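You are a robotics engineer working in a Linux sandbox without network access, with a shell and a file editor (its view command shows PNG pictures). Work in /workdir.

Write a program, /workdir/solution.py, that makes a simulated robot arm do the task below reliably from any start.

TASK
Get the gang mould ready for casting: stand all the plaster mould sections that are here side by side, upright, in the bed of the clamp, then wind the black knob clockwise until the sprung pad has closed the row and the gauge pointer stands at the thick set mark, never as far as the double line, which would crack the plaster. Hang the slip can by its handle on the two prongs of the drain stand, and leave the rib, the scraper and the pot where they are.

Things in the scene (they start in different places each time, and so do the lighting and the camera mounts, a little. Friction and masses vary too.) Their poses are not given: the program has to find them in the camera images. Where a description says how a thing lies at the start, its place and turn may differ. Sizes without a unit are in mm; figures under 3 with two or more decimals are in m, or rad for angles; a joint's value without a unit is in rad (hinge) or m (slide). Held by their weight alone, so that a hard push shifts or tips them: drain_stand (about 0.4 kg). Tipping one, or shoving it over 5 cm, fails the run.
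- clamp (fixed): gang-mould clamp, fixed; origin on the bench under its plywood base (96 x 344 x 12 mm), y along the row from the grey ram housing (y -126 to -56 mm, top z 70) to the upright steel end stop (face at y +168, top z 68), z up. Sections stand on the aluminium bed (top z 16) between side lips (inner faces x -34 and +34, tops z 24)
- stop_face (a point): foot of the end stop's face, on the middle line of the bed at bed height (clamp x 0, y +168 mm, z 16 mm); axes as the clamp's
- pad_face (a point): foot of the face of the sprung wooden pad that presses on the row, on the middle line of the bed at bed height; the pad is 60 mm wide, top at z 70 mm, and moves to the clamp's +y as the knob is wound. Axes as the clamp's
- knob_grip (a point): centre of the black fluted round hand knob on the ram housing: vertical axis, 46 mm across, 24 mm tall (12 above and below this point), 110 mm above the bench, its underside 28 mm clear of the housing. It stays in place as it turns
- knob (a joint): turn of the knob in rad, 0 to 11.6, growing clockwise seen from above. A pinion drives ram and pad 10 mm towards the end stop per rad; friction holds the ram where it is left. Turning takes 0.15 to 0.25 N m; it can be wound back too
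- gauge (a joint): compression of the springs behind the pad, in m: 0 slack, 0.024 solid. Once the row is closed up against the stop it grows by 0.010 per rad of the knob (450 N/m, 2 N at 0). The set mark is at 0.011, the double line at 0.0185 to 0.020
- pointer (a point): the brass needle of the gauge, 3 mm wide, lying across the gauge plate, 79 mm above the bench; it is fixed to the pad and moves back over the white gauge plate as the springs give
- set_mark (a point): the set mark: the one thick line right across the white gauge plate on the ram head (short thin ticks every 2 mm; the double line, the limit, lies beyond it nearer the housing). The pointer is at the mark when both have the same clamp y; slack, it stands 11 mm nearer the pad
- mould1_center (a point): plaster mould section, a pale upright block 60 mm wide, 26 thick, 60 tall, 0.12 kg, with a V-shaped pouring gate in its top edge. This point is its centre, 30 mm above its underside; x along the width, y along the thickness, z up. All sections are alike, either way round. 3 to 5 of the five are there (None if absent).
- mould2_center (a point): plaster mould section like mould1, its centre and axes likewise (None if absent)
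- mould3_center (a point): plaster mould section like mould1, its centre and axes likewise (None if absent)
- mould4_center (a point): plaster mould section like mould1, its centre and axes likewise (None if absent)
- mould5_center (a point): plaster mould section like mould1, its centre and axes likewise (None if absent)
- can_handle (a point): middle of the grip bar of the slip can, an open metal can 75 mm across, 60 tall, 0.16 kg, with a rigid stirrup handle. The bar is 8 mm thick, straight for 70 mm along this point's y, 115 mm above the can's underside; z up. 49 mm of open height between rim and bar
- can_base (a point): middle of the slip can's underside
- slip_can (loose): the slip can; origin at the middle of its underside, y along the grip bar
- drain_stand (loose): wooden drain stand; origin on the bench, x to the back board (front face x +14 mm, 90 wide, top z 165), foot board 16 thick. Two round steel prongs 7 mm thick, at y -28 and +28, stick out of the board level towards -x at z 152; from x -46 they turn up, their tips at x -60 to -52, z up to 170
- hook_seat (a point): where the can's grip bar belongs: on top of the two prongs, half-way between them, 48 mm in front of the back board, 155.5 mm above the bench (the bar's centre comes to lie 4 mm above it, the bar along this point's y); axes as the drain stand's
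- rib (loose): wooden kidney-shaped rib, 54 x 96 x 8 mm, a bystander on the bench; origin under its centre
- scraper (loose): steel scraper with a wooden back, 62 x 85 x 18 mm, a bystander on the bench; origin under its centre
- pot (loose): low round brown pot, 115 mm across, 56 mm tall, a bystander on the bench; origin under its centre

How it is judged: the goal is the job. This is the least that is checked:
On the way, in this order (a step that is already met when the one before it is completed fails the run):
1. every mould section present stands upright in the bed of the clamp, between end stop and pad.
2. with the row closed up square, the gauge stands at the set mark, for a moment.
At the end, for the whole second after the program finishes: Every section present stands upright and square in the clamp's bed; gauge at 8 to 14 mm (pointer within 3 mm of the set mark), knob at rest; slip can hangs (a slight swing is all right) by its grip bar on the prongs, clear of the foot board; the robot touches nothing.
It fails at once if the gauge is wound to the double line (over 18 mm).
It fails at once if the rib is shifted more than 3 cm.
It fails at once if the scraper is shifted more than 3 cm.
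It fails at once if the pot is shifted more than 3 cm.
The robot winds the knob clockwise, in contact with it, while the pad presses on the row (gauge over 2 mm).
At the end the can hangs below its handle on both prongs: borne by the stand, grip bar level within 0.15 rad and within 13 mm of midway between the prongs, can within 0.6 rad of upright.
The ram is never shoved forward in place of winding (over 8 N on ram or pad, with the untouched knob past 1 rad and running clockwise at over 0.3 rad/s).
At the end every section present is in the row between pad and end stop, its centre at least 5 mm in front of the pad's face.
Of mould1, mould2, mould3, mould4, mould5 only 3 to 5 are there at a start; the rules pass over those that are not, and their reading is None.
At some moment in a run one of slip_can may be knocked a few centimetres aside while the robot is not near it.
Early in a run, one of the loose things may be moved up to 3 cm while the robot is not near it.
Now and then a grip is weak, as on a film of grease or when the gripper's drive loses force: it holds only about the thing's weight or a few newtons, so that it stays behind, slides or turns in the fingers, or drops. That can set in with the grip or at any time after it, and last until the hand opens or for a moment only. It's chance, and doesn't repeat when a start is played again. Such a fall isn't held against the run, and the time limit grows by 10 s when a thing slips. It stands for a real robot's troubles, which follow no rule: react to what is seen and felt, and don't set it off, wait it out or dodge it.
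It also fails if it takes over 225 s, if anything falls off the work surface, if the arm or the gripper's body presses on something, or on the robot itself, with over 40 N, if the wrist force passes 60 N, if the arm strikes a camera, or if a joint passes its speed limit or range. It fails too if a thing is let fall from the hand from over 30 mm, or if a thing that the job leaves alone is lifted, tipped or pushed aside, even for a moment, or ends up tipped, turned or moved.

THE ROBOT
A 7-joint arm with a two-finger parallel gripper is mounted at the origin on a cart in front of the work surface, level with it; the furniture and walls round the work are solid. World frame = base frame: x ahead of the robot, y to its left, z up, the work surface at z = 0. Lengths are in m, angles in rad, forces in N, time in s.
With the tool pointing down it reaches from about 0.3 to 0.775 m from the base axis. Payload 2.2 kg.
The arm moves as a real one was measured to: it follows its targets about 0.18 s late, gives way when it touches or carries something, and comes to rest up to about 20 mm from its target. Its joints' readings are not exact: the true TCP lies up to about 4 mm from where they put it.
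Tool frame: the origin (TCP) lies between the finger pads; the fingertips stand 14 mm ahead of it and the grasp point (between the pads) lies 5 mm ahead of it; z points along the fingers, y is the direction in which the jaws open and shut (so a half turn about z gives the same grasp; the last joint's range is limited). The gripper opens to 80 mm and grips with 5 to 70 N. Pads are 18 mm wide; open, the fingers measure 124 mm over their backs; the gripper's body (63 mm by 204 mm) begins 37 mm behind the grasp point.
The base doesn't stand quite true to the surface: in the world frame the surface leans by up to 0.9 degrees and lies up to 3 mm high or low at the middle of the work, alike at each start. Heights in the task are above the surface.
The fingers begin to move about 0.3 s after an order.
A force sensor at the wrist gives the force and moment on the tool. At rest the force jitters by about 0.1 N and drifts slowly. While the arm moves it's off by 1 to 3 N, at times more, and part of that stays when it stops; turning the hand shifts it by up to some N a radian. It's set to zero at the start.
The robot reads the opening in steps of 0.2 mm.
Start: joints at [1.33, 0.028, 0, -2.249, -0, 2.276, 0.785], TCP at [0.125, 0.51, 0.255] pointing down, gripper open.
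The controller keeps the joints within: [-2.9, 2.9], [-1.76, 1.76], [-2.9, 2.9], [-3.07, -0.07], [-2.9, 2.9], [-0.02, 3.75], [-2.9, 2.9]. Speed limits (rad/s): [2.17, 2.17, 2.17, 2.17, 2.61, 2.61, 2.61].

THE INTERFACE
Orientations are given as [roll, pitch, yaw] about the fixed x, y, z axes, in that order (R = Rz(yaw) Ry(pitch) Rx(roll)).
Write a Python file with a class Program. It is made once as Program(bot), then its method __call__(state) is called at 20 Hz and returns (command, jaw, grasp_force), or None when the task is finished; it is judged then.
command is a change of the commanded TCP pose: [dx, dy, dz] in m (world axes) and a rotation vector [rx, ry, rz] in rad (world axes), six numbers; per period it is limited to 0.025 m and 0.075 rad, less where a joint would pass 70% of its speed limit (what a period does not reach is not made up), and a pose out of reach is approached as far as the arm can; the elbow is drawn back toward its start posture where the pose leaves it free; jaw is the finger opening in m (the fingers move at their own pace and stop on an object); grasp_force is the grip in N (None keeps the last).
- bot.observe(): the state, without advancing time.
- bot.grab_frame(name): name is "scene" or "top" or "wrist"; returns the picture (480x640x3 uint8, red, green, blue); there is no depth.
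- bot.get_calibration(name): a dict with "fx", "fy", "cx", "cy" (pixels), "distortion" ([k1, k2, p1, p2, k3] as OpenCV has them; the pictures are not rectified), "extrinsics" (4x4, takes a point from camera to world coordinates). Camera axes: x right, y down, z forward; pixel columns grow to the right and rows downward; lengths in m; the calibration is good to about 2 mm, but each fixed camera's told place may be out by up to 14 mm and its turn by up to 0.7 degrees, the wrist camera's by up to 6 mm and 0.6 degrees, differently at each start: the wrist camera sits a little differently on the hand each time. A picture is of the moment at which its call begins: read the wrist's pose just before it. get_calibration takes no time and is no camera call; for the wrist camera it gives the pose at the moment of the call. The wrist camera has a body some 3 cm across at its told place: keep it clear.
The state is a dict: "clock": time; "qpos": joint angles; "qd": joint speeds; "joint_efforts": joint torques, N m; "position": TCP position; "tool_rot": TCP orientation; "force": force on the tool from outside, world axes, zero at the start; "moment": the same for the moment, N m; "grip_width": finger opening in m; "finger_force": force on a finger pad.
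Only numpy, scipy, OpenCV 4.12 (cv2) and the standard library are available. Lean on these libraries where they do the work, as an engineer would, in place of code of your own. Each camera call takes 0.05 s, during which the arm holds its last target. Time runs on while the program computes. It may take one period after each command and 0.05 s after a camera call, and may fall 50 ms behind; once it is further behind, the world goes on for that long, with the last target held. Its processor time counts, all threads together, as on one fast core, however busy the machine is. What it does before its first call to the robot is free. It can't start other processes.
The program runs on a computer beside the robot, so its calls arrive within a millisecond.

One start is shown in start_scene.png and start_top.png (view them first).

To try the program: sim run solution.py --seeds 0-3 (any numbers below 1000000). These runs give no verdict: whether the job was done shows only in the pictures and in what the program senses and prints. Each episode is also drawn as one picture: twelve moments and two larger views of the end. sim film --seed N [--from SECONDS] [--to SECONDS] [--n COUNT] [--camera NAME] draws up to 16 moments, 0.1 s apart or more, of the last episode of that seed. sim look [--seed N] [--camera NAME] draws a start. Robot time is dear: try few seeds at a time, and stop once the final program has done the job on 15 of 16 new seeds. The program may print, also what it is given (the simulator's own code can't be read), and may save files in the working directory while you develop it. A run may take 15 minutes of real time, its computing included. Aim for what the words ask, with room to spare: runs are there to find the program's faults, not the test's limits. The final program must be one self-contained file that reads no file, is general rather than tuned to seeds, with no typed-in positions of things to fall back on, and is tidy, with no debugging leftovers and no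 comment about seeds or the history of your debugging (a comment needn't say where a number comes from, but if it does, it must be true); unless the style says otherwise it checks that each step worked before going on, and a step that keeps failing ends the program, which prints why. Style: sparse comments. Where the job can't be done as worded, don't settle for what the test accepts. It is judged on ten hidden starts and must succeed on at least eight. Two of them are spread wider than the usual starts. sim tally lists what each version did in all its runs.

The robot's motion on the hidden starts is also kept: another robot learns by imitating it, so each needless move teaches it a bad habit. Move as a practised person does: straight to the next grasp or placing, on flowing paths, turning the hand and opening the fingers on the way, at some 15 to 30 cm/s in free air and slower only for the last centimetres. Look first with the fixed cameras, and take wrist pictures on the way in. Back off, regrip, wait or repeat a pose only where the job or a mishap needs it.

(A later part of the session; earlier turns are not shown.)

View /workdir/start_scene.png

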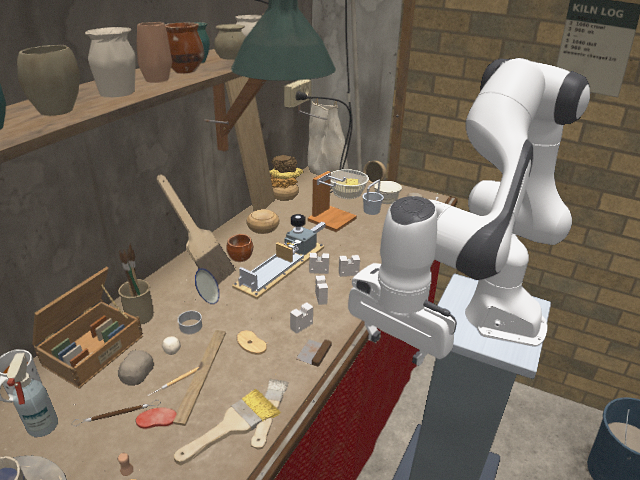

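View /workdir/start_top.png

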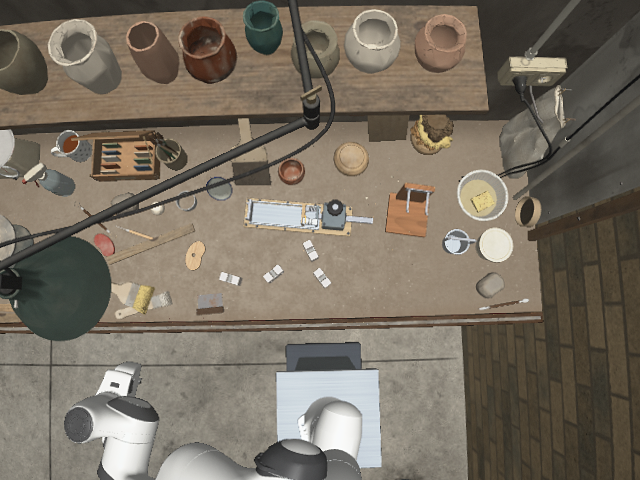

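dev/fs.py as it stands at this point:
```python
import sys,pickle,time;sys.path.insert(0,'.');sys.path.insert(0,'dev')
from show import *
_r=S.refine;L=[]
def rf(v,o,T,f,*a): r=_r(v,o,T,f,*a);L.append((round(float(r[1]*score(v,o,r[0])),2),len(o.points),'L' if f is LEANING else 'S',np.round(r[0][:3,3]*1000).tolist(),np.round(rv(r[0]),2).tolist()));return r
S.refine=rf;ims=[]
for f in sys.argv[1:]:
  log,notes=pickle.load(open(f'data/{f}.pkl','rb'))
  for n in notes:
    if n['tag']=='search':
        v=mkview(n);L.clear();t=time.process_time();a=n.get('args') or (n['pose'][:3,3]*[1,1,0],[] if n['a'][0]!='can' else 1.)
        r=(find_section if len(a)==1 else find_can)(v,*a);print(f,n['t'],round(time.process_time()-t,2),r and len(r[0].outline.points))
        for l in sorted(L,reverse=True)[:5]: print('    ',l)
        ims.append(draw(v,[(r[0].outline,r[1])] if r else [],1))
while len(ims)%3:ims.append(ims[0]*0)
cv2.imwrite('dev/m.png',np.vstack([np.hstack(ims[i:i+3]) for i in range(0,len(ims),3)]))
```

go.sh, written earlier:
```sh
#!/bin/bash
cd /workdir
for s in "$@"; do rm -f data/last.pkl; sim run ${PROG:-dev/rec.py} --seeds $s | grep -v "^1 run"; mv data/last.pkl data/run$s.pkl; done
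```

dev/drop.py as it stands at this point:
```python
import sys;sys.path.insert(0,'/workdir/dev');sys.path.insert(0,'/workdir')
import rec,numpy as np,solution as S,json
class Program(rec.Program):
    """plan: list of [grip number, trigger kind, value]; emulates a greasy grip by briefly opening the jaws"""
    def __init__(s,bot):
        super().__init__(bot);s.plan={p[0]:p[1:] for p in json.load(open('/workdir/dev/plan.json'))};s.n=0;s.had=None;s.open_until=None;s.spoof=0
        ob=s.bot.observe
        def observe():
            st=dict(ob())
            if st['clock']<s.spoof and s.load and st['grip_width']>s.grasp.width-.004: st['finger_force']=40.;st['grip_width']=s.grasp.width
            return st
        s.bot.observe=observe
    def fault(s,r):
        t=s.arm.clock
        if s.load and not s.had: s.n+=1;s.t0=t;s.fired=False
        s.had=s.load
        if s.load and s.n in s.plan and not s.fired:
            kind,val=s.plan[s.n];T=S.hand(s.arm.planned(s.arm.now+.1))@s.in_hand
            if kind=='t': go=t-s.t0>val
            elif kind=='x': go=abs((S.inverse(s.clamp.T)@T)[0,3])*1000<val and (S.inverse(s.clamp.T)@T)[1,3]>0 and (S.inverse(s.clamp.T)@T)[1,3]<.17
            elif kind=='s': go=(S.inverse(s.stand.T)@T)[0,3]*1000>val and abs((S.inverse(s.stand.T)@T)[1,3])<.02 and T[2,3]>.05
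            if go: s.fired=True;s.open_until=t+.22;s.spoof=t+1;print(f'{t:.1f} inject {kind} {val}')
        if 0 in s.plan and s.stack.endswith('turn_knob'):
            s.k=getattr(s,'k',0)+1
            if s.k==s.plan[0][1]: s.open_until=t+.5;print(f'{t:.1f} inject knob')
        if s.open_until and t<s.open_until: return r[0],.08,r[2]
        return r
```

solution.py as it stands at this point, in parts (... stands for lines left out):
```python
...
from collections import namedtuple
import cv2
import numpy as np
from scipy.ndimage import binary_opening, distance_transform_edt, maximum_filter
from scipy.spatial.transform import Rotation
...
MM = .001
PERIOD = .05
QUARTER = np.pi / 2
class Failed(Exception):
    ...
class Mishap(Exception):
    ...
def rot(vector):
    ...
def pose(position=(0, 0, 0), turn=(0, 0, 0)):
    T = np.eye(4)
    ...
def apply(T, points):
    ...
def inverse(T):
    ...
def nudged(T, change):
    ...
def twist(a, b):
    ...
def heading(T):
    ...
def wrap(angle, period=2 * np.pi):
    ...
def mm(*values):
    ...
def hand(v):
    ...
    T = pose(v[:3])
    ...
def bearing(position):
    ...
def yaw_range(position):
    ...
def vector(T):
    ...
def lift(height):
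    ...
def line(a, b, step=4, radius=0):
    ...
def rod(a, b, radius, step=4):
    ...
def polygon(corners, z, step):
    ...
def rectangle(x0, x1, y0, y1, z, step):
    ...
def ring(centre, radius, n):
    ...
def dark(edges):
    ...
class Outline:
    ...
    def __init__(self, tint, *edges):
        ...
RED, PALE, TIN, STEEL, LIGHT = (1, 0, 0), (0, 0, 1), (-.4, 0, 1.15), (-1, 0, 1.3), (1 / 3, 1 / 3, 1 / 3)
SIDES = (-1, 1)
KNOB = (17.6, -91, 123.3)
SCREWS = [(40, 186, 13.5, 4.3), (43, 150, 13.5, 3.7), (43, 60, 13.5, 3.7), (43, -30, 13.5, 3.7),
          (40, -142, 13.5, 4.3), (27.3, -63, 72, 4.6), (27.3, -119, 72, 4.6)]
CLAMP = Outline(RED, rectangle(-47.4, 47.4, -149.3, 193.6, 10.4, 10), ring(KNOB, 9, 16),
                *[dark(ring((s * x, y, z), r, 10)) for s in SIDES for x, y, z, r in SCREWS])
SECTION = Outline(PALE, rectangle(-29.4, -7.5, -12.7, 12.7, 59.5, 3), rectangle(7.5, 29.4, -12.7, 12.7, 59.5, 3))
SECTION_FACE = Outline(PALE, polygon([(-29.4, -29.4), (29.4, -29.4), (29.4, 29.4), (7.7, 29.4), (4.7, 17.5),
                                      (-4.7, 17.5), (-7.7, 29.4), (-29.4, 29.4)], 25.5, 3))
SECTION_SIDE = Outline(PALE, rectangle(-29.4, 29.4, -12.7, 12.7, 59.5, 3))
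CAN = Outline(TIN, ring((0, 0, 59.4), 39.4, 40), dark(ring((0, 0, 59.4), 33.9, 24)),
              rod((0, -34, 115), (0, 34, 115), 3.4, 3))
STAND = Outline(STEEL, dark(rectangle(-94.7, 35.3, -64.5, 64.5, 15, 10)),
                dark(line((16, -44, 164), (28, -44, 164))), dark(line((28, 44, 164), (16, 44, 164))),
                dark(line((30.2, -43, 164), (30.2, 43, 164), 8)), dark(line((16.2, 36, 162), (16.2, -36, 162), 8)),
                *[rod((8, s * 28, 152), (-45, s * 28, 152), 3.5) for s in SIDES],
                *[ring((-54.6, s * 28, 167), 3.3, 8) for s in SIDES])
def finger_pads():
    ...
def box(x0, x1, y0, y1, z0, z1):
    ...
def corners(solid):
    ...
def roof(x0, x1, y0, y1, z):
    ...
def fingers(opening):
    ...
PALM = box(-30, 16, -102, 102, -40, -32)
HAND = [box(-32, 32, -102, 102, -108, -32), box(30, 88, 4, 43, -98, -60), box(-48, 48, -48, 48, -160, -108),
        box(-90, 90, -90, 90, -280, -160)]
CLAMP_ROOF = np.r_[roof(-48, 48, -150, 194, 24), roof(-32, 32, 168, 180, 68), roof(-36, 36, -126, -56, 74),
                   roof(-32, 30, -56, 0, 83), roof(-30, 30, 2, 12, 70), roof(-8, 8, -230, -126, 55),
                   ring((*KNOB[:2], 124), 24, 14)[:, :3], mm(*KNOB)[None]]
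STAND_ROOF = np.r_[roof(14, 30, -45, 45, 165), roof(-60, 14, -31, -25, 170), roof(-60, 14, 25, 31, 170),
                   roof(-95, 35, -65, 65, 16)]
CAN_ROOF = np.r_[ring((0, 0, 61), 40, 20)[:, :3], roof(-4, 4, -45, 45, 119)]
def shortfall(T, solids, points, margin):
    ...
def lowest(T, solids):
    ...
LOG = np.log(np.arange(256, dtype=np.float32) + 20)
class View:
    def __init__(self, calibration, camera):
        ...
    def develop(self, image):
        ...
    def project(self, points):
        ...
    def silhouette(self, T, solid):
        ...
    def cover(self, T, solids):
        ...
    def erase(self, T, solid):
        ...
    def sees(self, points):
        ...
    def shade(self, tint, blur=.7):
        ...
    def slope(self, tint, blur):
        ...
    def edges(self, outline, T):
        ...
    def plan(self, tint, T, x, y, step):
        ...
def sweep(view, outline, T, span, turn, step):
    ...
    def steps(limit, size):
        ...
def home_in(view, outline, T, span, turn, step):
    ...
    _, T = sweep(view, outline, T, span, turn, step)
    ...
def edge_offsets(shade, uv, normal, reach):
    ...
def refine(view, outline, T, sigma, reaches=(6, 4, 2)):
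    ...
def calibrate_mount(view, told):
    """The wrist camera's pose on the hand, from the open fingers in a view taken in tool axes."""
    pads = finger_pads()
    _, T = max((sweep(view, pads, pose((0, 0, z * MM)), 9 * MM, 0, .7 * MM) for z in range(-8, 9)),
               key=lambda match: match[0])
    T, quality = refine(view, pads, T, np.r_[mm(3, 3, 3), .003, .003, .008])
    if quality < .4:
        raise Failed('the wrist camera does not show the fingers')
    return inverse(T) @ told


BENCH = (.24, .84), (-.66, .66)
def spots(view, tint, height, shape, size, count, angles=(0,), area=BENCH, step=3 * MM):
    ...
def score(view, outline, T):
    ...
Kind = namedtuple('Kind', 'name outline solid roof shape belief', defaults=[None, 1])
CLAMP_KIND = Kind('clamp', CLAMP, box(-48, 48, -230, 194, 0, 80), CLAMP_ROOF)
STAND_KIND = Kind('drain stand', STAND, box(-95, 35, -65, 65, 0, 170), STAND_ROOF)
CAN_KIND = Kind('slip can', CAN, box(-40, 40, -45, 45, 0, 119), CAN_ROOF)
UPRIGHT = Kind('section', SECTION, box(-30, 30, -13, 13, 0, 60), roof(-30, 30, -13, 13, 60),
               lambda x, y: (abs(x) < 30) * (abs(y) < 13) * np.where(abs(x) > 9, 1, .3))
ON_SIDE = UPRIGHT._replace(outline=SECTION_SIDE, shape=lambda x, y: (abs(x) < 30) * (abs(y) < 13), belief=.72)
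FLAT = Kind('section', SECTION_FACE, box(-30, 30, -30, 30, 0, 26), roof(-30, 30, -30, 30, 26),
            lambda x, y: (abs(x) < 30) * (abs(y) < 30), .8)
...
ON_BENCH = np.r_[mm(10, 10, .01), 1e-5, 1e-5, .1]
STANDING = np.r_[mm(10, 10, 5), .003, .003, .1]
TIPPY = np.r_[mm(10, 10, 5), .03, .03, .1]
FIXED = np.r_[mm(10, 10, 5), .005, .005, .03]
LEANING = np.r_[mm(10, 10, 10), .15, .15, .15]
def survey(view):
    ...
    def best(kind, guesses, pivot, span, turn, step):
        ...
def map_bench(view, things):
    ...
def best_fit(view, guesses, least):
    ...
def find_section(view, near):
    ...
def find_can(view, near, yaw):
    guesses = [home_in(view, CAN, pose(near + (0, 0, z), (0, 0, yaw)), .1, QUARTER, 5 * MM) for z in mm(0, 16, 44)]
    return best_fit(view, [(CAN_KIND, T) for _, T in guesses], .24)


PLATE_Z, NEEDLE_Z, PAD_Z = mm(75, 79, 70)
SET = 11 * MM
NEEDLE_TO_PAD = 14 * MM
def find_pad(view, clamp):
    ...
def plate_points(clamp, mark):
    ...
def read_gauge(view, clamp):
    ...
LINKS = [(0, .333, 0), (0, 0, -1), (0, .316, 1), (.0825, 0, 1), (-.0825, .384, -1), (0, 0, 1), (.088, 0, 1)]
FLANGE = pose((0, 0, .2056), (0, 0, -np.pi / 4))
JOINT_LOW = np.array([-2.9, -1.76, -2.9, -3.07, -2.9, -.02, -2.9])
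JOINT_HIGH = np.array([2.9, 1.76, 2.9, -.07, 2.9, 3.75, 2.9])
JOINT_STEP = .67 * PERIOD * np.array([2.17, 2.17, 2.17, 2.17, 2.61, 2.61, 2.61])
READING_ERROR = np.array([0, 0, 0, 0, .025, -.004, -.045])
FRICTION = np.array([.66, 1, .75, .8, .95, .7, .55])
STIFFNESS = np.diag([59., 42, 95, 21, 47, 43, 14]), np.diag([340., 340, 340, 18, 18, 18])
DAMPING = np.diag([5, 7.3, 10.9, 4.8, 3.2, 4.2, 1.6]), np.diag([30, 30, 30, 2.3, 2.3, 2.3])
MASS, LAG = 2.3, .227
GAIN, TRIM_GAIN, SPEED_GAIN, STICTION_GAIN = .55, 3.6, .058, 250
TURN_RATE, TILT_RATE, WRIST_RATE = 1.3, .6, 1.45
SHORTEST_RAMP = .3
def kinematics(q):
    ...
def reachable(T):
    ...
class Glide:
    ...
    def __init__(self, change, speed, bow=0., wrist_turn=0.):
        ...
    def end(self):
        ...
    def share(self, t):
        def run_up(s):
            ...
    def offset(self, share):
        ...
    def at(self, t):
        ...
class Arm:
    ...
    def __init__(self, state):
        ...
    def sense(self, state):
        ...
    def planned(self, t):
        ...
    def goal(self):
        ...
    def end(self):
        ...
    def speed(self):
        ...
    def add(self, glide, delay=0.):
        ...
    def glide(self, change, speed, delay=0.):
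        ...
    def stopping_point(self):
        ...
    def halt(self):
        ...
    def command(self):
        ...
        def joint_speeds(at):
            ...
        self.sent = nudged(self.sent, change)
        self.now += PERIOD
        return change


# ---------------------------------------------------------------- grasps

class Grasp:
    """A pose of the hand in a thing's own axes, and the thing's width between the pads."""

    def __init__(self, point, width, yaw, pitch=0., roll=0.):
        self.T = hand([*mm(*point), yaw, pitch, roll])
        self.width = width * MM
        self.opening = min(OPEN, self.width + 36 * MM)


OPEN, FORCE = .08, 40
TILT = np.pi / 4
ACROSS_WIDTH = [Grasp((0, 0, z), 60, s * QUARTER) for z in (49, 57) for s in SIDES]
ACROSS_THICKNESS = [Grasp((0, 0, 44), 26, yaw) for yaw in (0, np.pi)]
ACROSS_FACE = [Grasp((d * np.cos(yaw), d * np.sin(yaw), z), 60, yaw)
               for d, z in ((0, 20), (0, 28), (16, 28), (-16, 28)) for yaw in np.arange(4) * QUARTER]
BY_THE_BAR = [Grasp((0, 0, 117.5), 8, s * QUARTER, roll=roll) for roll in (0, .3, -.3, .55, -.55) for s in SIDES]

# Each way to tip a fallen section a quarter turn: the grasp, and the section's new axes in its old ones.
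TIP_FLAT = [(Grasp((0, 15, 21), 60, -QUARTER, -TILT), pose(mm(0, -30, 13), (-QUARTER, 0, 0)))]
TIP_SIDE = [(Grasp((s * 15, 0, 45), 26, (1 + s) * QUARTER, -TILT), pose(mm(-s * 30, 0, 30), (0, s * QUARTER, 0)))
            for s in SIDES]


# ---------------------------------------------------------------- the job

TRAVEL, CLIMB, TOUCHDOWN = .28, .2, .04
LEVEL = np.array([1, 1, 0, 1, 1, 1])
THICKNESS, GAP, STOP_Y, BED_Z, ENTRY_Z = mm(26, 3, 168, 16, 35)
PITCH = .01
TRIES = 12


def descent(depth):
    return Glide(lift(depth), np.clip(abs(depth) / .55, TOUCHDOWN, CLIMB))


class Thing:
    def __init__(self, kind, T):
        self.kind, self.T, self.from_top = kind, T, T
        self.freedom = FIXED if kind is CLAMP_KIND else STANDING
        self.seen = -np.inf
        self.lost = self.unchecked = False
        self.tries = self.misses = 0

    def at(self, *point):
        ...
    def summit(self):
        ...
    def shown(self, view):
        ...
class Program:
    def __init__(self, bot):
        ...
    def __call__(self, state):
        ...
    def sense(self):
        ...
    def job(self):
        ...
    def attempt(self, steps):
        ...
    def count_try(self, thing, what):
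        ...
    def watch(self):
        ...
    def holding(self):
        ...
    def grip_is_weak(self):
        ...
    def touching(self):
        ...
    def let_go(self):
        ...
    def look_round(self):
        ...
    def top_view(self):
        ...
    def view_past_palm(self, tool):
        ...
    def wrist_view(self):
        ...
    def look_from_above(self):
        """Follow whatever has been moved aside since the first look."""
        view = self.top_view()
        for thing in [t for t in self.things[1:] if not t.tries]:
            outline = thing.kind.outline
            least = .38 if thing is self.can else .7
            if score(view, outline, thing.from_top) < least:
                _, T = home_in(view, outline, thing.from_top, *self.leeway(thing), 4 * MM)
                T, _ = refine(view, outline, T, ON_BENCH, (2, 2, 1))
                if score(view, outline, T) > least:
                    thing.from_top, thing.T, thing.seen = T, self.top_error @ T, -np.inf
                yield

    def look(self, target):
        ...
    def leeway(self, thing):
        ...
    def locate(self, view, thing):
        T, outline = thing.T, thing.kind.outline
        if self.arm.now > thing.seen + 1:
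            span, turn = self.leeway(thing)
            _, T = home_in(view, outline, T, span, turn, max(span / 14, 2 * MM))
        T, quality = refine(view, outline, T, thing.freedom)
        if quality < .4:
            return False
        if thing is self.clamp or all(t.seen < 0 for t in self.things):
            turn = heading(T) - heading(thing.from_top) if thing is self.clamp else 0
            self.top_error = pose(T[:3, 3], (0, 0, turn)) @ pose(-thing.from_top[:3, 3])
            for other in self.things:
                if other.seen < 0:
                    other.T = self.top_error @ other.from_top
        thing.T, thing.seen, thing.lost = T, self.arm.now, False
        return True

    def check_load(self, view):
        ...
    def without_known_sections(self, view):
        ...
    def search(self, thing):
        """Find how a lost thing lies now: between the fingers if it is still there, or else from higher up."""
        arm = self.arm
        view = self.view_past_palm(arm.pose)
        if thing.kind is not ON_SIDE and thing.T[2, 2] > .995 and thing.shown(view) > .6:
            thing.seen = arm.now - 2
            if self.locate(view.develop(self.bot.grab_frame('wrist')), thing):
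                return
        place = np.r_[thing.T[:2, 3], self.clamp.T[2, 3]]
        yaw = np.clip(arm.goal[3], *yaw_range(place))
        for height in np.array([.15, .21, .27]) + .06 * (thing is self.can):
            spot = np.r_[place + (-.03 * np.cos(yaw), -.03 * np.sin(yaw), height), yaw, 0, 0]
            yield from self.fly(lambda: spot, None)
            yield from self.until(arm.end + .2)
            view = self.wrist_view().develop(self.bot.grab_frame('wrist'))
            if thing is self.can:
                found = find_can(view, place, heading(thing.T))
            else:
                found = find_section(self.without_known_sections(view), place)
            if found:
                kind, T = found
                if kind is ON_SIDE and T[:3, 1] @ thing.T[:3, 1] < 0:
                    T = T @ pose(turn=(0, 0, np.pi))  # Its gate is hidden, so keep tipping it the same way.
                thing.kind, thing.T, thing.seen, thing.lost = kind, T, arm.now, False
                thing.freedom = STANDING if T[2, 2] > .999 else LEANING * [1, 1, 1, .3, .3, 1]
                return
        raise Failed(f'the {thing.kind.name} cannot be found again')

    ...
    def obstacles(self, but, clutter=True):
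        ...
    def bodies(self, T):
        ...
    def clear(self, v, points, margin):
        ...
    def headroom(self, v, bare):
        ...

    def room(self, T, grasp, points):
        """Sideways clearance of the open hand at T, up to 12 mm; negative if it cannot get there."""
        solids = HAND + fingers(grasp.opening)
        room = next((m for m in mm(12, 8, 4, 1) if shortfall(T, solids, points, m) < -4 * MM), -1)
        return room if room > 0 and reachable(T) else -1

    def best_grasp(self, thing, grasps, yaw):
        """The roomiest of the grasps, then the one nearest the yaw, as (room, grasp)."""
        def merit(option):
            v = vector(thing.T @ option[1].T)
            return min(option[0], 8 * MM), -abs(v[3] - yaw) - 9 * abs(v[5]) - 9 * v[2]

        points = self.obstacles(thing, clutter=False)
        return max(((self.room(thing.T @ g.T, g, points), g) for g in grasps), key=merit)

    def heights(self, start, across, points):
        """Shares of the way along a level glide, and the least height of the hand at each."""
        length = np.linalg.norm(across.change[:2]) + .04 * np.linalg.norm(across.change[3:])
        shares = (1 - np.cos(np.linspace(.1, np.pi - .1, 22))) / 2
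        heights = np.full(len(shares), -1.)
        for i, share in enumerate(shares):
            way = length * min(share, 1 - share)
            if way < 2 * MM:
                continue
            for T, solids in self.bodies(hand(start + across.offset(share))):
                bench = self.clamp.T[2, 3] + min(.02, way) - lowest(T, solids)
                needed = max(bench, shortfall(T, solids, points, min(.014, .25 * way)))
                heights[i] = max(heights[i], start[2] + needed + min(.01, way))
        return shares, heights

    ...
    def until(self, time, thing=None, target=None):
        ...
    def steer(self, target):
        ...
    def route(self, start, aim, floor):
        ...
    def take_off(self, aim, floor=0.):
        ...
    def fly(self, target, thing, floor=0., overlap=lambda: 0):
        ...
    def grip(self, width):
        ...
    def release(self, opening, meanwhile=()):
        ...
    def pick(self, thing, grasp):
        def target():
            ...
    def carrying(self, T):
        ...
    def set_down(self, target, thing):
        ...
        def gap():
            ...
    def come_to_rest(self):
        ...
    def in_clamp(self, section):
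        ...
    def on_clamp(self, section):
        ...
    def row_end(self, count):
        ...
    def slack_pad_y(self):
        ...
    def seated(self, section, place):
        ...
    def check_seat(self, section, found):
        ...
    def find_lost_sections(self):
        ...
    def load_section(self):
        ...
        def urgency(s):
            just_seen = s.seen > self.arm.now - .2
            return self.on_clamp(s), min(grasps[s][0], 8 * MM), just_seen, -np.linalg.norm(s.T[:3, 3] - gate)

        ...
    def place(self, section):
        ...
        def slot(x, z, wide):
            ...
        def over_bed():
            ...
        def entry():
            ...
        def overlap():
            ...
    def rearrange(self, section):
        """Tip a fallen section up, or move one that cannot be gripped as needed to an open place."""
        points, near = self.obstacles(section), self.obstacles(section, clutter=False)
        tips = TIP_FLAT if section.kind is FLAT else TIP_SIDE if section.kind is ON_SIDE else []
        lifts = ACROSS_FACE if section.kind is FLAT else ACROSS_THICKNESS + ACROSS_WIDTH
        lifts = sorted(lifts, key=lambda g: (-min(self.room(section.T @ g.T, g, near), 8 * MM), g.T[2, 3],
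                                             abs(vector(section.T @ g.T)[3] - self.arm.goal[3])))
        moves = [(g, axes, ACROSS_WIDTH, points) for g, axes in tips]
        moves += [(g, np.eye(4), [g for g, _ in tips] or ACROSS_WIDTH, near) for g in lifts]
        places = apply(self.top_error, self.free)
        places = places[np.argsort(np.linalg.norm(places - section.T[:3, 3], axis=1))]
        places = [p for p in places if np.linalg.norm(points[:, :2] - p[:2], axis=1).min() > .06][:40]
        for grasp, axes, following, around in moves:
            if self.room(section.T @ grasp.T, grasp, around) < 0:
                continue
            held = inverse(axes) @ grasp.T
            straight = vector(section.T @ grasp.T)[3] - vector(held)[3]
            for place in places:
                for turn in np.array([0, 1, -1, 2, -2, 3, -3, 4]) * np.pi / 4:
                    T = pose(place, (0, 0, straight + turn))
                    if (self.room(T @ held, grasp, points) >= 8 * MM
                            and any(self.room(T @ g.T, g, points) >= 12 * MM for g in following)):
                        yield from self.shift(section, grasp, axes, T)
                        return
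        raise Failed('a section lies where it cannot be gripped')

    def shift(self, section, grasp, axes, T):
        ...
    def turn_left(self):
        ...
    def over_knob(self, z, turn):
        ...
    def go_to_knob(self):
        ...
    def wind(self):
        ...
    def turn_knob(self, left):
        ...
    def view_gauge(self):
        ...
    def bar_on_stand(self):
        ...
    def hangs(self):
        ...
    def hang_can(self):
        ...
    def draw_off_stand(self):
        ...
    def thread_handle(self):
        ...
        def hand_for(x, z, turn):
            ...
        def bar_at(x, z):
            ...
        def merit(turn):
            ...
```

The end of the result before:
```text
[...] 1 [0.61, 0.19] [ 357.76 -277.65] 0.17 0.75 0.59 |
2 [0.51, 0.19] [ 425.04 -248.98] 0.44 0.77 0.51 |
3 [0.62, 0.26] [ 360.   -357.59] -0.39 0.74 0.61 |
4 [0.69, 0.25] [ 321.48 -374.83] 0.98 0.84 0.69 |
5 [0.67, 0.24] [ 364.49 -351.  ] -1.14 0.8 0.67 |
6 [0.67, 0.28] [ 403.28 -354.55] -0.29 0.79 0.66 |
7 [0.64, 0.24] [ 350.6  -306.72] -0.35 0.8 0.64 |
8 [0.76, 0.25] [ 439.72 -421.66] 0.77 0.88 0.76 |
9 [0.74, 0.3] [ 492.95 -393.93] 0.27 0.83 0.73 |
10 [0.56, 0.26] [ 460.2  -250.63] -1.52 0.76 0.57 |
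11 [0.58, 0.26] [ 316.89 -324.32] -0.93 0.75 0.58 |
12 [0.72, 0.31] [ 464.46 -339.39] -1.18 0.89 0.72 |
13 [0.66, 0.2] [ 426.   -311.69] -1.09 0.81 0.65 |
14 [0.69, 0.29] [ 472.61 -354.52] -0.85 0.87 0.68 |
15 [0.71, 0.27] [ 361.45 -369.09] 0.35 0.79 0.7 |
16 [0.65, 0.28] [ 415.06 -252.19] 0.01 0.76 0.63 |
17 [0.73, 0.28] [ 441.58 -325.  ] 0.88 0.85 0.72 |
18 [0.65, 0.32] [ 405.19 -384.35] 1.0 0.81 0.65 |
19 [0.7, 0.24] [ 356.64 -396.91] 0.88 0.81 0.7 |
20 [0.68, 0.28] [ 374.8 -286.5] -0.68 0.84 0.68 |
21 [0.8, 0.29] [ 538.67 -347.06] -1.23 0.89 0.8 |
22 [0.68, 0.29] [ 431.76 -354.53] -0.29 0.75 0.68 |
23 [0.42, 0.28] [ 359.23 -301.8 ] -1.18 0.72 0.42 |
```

```bash
cd /workdir && python3 - <<'E'
exec(open('dev/ed.py').read())
between("class Grasp:","OPEN, FORCE",'''class Grasp:
    """A pose of the hand in a thing's own axes; `cost` is the clearance in mm that it must gain to be worth using."""

    def __init__(self, point, width, yaw, pitch=0., roll=0., slack=36, cost=0):
        self.T, self.cost = hand([*mm(*point), yaw, pitch, roll]), cost
        self.width, self.opening = width * MM, min(OPEN, (width + slack) * MM)


''')
between("ACROSS_WIDTH = [","# Each way to tip",'''ACROSS_WIDTH = [Grasp((0, 0, z), 60, s * QUARTER, cost=cost) for z, cost in ((49, 0), (57, 1)) for s in SIDES]
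ACROSS_THICKNESS = [Grasp((0, 0, 46), 26, yaw) for yaw in (0, np.pi)]
ACROSS_FACE = [Grasp((d * np.cos(yaw), d * np.sin(yaw), z), 60, yaw, cost=cost) for yaw in np.arange(4) * QUARTER
               for d, z, cost in ((0, 20, 0), (0, 28, 1), (16, 28, 2), (-16, 28, 2))]
BY_THE_BAR = [Grasp((0, d, 117.5), 8, s * QUARTER, roll=roll, slack=slack, cost=cost + 10 * abs(roll))
              for d, slack, cost in ((0, 36, 0), (0, 16, 2), (10, 16, 4), (-10, 16, 4))
              for roll in (0, .3, -.3, .55, -.55) for s in SIDES]

''')
between("    def best_grasp(self","    def heights",'''    def effort(self, thing, grasp, yaw):
        return grasp.cost + abs(vector(thing.T @ grasp.T)[3] - yaw)

    def best_grasp(self, thing, grasps, yaw):
        """The grasp with the most room for the least effort, as (room, grasp); the room is negative if none fits."""
        points = self.obstacles(thing, clutter=False)
        best, merit = (-1, None), -np.inf
        for grasp in sorted(grasps, key=lambda g: self.effort(thing, g, yaw)):
            effort = self.effort(thing, grasp, yaw)
            if AMPLE / MM - effort <= merit:
                break
            room = min(self.room(thing.T @ grasp.T, grasp, points), AMPLE)
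            if room > 0 and room / MM - effort > merit:
                best, merit = (room, grasp), room / MM - effort
        return best

''')
rep("min(grasps[s][0], 8 * MM)","grasps[s][0]")
rep('''        lifts = sorted(lifts, key=lambda g: (-min(self.room(section.T @ g.T, g, near), 8 * MM), g.T[2, 3],
                                             abs(vector(section.T @ g.T)[3] - self.arm.goal[3])))
''','''        lifts = sorted(lifts, key=lambda g: self.effort(section, g, self.arm.goal[3])
                       - min(self.room(section.T @ g.T, g, near), AMPLE) / MM)
''')
rep("points) >= 8 * MM\n","points) >= AMPLE\n")
rep("points) >= 12 * MM for","points) > AMPLE for")
rep("PITCH = .01\n","AMPLE = 8 * MM\nPITCH = .01\n")
rep("self.freedom = FIXED if kind is CLAMP_KIND else STANDING","self.freedom = FIXED if kind is CLAMP_KIND else TIPPY if kind is CAN_KIND else STANDING")
rep('''            _, T = home_in(view, outline, T, span, turn, max(span / 14, 2 * MM))
        T, quality''','''            _, T = home_in(view, outline, T, span, turn, max(span / 14, 2 * MM))
        if thing is self.can:  # The round rim fits at any turn, so the handle needs a search of its own.
            _, T = home_in(view, outline, refine(view, outline, T, thing.freedom)[0], 4 * MM, .7, 2 * MM)
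        T, quality''')
rep("for _, T in guesses], .24)","for _, T in guesses], .3)")
rep("least = .38 if","least = .4 if")
rep("                thing.freedom = STANDING if T[2, 2] > .999 else LEANING * [1, 1, 1, .3, .3, 1]\n","                thing.freedom = STANDING if T[2, 2] > .9999 and thing is not self.can else TIPPY\n")
save()
E
echo '[[4,"s",-110],[5,"t",0.8],[6,"s",-79]]' > dev/plan.json; PROG=dev/drop.py dev/go.sh 7;  python3 dev/fs.py run7;python3 dev/show.py 7 notes 36 90 | grep -v 'clamp\|None'
```

View /workdir/dev/m.png

```text
seed 7: ran (76.28 s, 1.73 s of it while the program computed)
  peaks (forces smoothed over 0.04 s; joint_speed as a share of its limit): {'wrist_N': 7.47, 'joint_speed': 0.62}
  printed:
    3.6 s: the grip on the section is weak
    12.5 s: the grip on the section is weak
    21.7 inject t 0.8
    22.2 s: the grip on the section is weak
    Done: 3 sections clamped, gauge at 10.7 mm, can hung
seed 7 drawn, picture: /workdir/pics/film_41_7.png
run7 24.2167 0.17 85
     (1.0, 85, 'S', [429.0, 78.0, -4.0], [-0.0, -0.0, -0.09])
     (0.98, 85, 'L', [430.0, 78.0, -3.0], [-0.01, -0.03, -0.08])
     (0.98, 85, 'L', [429.0, 78.0, -4.0], [-0.02, -0.02, -0.08])
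     (0.97, 85, 'S', [429.0, 79.0, -2.0], [0.0, -0.0, -0.09])
     (0.64, 85, 'S', [429.0, 79.0, -4.0], [0.0, -0.0, -1.66])
41.61 locate s2 [415.3 189.8  -3.3] [   0.1    0.6 3029.4] 0.37 tcp [421.4 218.1  43.9] 
41.91 locate s2 [420.2 217.7  -4.2] [   0.2    0.2 3056.4] 0.67 tcp [422.3 217.4  88.7] 
42.21 locate s2 [420.  213.   -6.3] [   0.3    0.2 3054.9] 0.77 tcp [419.2 214.8 113.8] 
42.51 locate s2 [420.  212.9  -6.3] [   0.5    0.2 3056.6] 0.83 tcp [419.3 218.  108.2] 
42.81 locate s2 [419.8 212.5  -6.5] [   0.6    0.2 3058. ] 0.95 tcp [420.1 217.9 110.1] 
43.11 locate s2 [419.8 212.5  -6.5] [   0.8    0.2 3062.6] 0.93 tcp [419.5 213.8 110.1] 
43.41 locate s2 [419.7 212.4  -6.7] [   0.9    0.2 3061.3] 0.95 tcp [419.3 212.3 101.1] 
43.71 locate s2 [419.8 212.9  -6.4] [   1.1    0.1 3059.9] 0.93 tcp [418.7 212.4  70.2] 
44.46 held s2 [ 1.1 -0.1 48.2] [-3141.6    -0.  -1570.8] 0.71 tcp [419.6 213.2  41.9] 
45.11 held s2 [ 0.7 -0.1 48.6] [-3141.6    -0.  -1570.8] 0.69 tcp [434.6 209.7  72.4] 
45.41 held s2 [ 0.4 -0.3 49. ] [-3141.6    -0.  -1570.8] 0.76 tcp [489.2 190.5  82.3] 
45.71 held s2 [ 0.3 -0.3 49.1] [-3141.6    -0.  -1570.8] 0.79 tcp [540.7 183.1  78. ] 
45.71 locate s0 [592.  244.5  12.6] [  -5.5   -2.9 -107.9] 0.65 tcp [540.7 183.1  78. ] 
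46.01 held s2 [ 0.3 -0.3 49.1] [-3141.6    -0.  -1570.8] 0.79 tcp [578.  180.6  79.2] 
46.31 held s2 [ 0.2 -0.4 49.3] [-3141.6    -0.  -1570.8] 0.81 tcp [585.4 182.3  75.1] 
48.01 locate s2 [586.5 187.6  12.6] [  11.4    7.1 3041.3] 0.63 tcp [585.4 132.2 147.4] 
48.01 locate s1 [589.2 214.2  16.4] [   8.7    4.8 3046.3] 0.72 tcp [585.4 132.2 147.4] 
48.01 gauge [-19.7  -0.5]
48.81 gauge [-20.   -0.3]
49.21 gauge [-19.5  -0.1]
49.51 gauge [-19.5  -0.2]
49.81 gauge [-19.5  -0.2]
65.16 gauge [75.8 10.7]
66.76 locate can [ 291.8 -288.1   -4.3] [   3.3   -4.6 -522. ] 0.57 tcp [ 375.9 -201.4  205.1] 
66.76 locate can [ 291.8 -288.    -4.3] [   5.7   -5.6 -509.8] 0.57 tcp [ 375.9 -201.4  205.1] 
67.21 locate can [ 291.8 -288.1   -3.1] [  12.4   -3.5 -542.7] 0.57 tcp [ 306.1 -269.7  177.4] 
67.21 locate can [ 293.5 -288.1   -3.3] [  15.8  -40.6 -195.7] 0.88 tcp [ 306.1 -269.7  177.4] 
68.62 held can [  0.1  -0.9 114.6] [-3140.3     6.1 -1570.8] 0.68 tcp [ 288.4 -289.1  111.1] 
69.28 held can [  0.4  -0.9 114.4] [ 3139.5     6.1 -1570.8] 0.68 tcp [ 288.6 -288.1  161.1] 
69.92 held can [  0.6  -0.9 114.4] [ 3137.      6.5 -1570.8] 0.69 tcp [ 384.9 -261.2  181.2] 
69.92 locate stand [ 539.3 -259.3   -0.8] [ -0.1  -0.1 -82.8] 0.51 tcp [ 384.9 -261.2  181.2] 
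70.22 held can [  0.7  -1.  114.4] [ 3135.7     7.4 -1570.8] 0.68 tcp [ 426.1 -246.8  176.7] 
70.22 locate stand [ 541.9 -258.8   -1.6] [ -0.5  -0.8 -85.7] 0.54 tcp [ 426.1 -246.8  176.7] 
70.53 held can [  0.7  -1.  114.4] [ 3135.5     7.9 -1570.8] 0.7 tcp [ 427.4 -247.5  177.4] 
70.53 locate stand [ 541.9 -258.8   -1.7] [ -1.4  -1.7 -84.9] 0.54 tcp [ 427.4 -247.5  177.4] 
70.83 held can [  0.7  -1.  114.4] [ 3135.2     8.1 -1570.8] 0.7 tcp [ 424.1 -249.4  164.2] 
70.83 locate stand [ 542.  -259.    -1.6] [ -1.3  -1.8 -86.1] 0.54 tcp [ 424.1 -249.4  164.2] 
71.33 held can [  0.7  -1.  114.4] [ 3135.5     8.1 -1570.8] 0.69 tcp [ 446.5 -251.7  148.9] 
71.33 locate stand [ 543.  -259.2   -1.4] [ -1.3  -1.9 -84.7] 0.52 tcp [ 446.5 -251.7  148.9] 
71.62 held can [  0.6  -1.1 114.4] [ 3135.8     8.2 -1570.8] 0.69 tcp [ 463.2 -251.6  167.5] 
71.62 locate stand [ 541.6 -258.9   -1.3] [ -1.4  -1.9 -83.6] 0.6 tcp [ 463.2 -251.6  167.5] 
71.92 held can [  0.7  -1.1 114.5] [ 3135.3     8.3 -1570.8] 0.67 tcp [ 467.5 -252.4  184.4] 
71.92 locate stand [ 542.1 -258.9   -1.1] [ -1.1  -2.5 -83.8] 0.61 tcp [ 467.5 -252.4  184.4] 
72.22 held can [  0.9  -1.  114.3] [ 3132.9     9.  -1570.9] 0.68 tcp [ 483.6 -253.3  182.6] 
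72.22 locate stand [ 542.8 -258.8   -1.3] [ -1.1  -3.1 -80.2] 0.55 tcp [ 483.6 -253.3  182.6] 
72.53 held can [  1.   -1.  114.2] [ 3132.9     9.2 -1570.9] 0.69 tcp [ 501.5 -254.9  181.9] 
72.53 locate stand [ 544.3 -258.6   -3. ] [ -2.4  -4.  -85.2] 0.56 tcp [ 501.5 -254.9  181.9] 
72.83 held can [  0.8  -1.1 114.2] [ 3135.3     9.2 -1570.8] 0.68 tcp [ 507.8 -255.1  180. ] 
72.83 locate stand [ 544.3 -258.8   -3. ] [ -3.7  -5.  -90. ] 0.54 tcp [ 507.8 -255.1  180. ] 
73.12 held can [  0.9  -1.1 114.2] [ 3134.9     9.4 -1570.8] 0.67 tcp [ 508.9 -255.3  172.4] 
73.12 locate stand [ 544.3 -259.    -2.8] [ -4.8  -6.1 -90. ] 0.56 tcp [ 508.9 -255.3  172.4] 
74.78 locate can [ 513.2 -255.6   45. ] [ -3.1 -14.5 -91.7] 0.87 tcp [ 511.7 -255.3  183.5] 
74.78 locate can [ 513.2 -255.6   45. ] [ -2.2 -14.7 -91.4] 0.88 tcp [ 511.7 -255.3  183.5]
```

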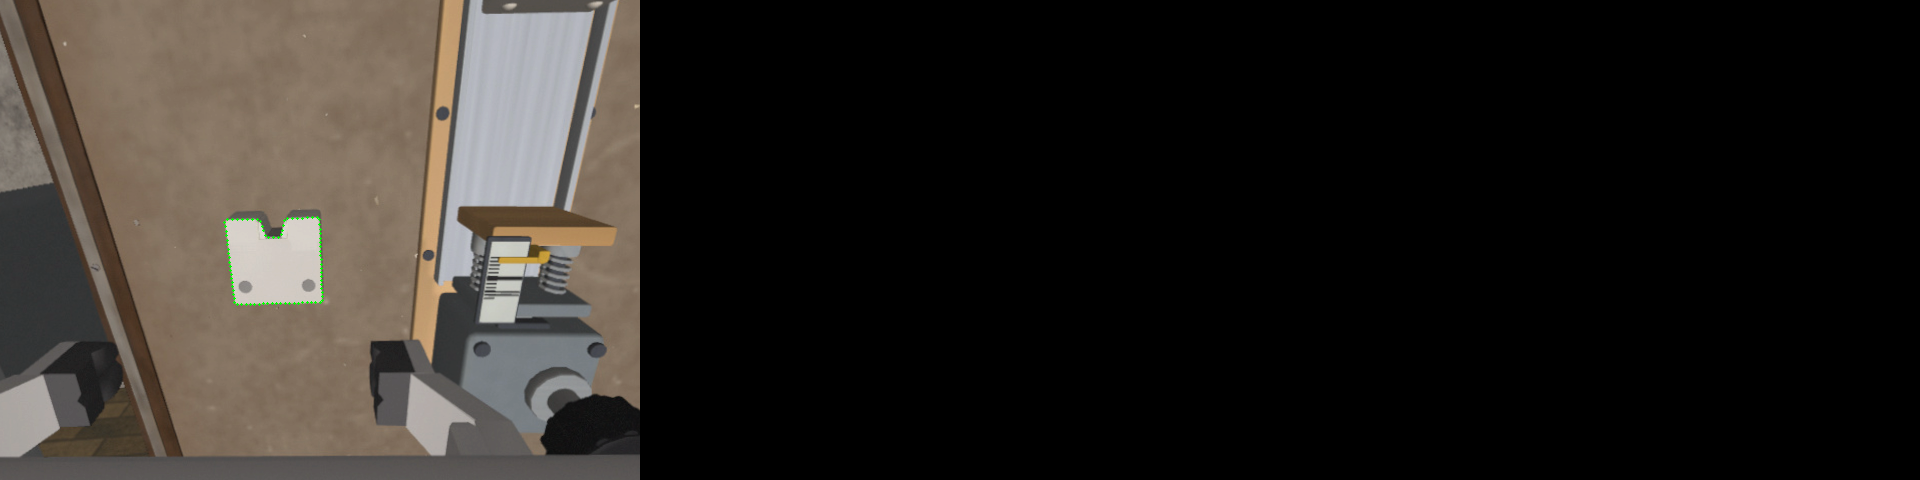

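```bash
cd /workdir && python3 dev/show.py 7 phases | awk '$1<45' | cut -d'[' -f1 | sed 's/load_section.//' | tr '\n' ';'; python3 dev/plot.py 7; python3 - <<'E'
exec(open('dev/ed.py').read())
rep("        if quality < .4:\n            return False","        if quality < (.5 if thing in self.sections else .4):\n            return False")
save()
r=open('dev/drop.py').read()
r=r.replace("s.n+=1;s.t0=t;s.fired=False","s.t0=t;s.fired=False;s.n=s.next(s.load is s.can)")
r=r.replace("    def fault(s,r):","    def next(s,can): return min([k for k in s.plan if k and (k>=100)==can],default=-1)\n    def fault(s,r):")
r=r.replace("if go: s.fired=True;","elif kind=='n': go=False;s.fired=True;del s.plan[s.n]\n            if go: del s.plan[s.n];s.fired=True;")
open('dev/drop.py','w').write(r)
E
echo; echo '[[100,"s",-110],[101,"s",-150],[102,"s",-79]]' > dev/plan.json; cp data/run7.pkl data/old7.pkl; PROG=dev/drop.py dev/go.sh 13;  python3 dev/fs.py run13
```

View /workdir/dev/p.png

View /workdir/dev/m.png

```text
0.37  ;0.42 pick/fly ;1.87 pick/fly/until ;2.82 pick/grip/until ;3.17 pick/grip ;3.42 place/fly ;3.62 let_go ;4.37 let_go/release ;4.77 pick/fly ;4.92 pick/fly/until ;5.37 pick/grip/until ;5.72 pick/grip ;5.97 place/fly ;7.17 place/until ;7.97 place/set_down ;9.17 place/release ;9.52 pick/fly ;10.72 pick/fly/until ;11.72 pick/grip/until ;12.07 pick/grip ;12.32 place/fly ;12.52 let_go ;13.22 let_go/release ;13.62 pick/fly ;13.72 pick/fly/until ;14.02 pick/grip/until ;14.37 pick/grip ;14.62 place/fly ;15.67 place/until ;16.52 place/set_down ;17.57 place/release ;17.67 place/release/look_from_above ;17.72 place/release ;17.92 pick/fly ;19.37 pick/fly/until ;20.32 pick/grip/until ;20.67 pick/grip ;20.92 place/fly ;22.22 let_go ;22.57 let_go/release ;23.17 find_lost_sections/search/fly ;23.32 find_lost_sections/search/fly/until ;23.82 find_lost_sections/search/until ;25.18 rearrange/shift/pick/fly ;26.48 rearrange/shift/pick/fly/until ;27.48 rearrange/shift/pick/grip/until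 ;27.83 rearrange/shift/pick/grip ;28.14 rearrange/shift/fly ;30.74 rearrange/shift/fly/until ;31.64 rearrange/shift/set_down ;32.34 rearrange/shift/release ;32.75 rearrange/shift/pick/fly ;34.70 rearrange/shift/pick/fly/until ;35.65 rearrange/shift/pick/grip/until ;36.00 rearrange/shift/pick/grip ;36.36 rearrange/shift/fly ;39.26 rearrange/shift/fly/until ;40.16 rearrange/shift/set_down ;40.86 rearrange/shift/release ;41.21 pick/fly ;42.76 pick/fly/until ;43.81 pick/grip/until ;44.16 pick/grip ;44.41 place/fly ;44.81 place/until ;
seed 13: ran (53.73 s, 0.73 s of it while the program computed)
  peaks (forces smoothed over 0.04 s; joint_speed as a share of its limit): {'wrist_N': 7.39, 'joint_speed': 0.57}
  printed:
    9.8 s: the grip on the section is weak
    47.1 inject s -110
    48.0 s: the slip can slipped out
    Stopped: the slip can cannot be found again
seed 13 drawn, picture: /workdir/pics/film_42_13.png
run13 49.9417 0.23 None
     (0.09, 110, 'L', [610.0, -287.0, 45.0], [-0.0, 0.07, -0.47])
     (0.08, 110, 'L', [628.0, -297.0, 0.0], [0.03, 0.13, -0.45])
     (0.07, 110, 'S', [638.0, -305.0, -4.0], [0.0, 0.0, -0.47])
     (0.07, 110, 'S', [621.0, -291.0, 39.0], [0.0, -0.0, -0.47])
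     (0.06, 110, 'S', [632.0, -300.0, 11.0], [0.0, 0.0, -0.47])
run13 51.0583 0.13 None
     (0.22, 110, 'L', [586.0, -289.0, 10.0], [0.01, -0.13, 1.09])
     (0.2, 110, 'S', [579.0, -301.0, 12.0], [0.0, -0.0, 1.1])
     (0.14, 110, 'L', [609.0, -287.0, 44.0], [-0.01, 0.08, -0.48])
     (0.12, 110, 'S', [618.0, -291.0, 42.0], [-0.0, 0.0, -0.47])
     (0.07, 110, 'S', [630.0, -300.0, -3.0], [-0.0, 0.0, -0.46])
run13 52.1667 0.12 None
     (0.21, 110, 'L', [619.0, -293.0, 16.0], [-0.02, 0.03, -0.47])
     (0.19, 110, 'S', [624.0, -295.0, 13.0], [-0.0, -0.0, -0.46])
     (0.19, 110, 'L', [625.0, -300.0, 2.0], [-0.02, -0.01, -0.46])
     (0.16, 110, 'S', [626.0, -299.0, -3.0], [-0.0, 0.0, -0.46])
     (0.1, 110, 'L', [459.0, -221.0, 33.0], [0.03, -0.09, -0.54])
```

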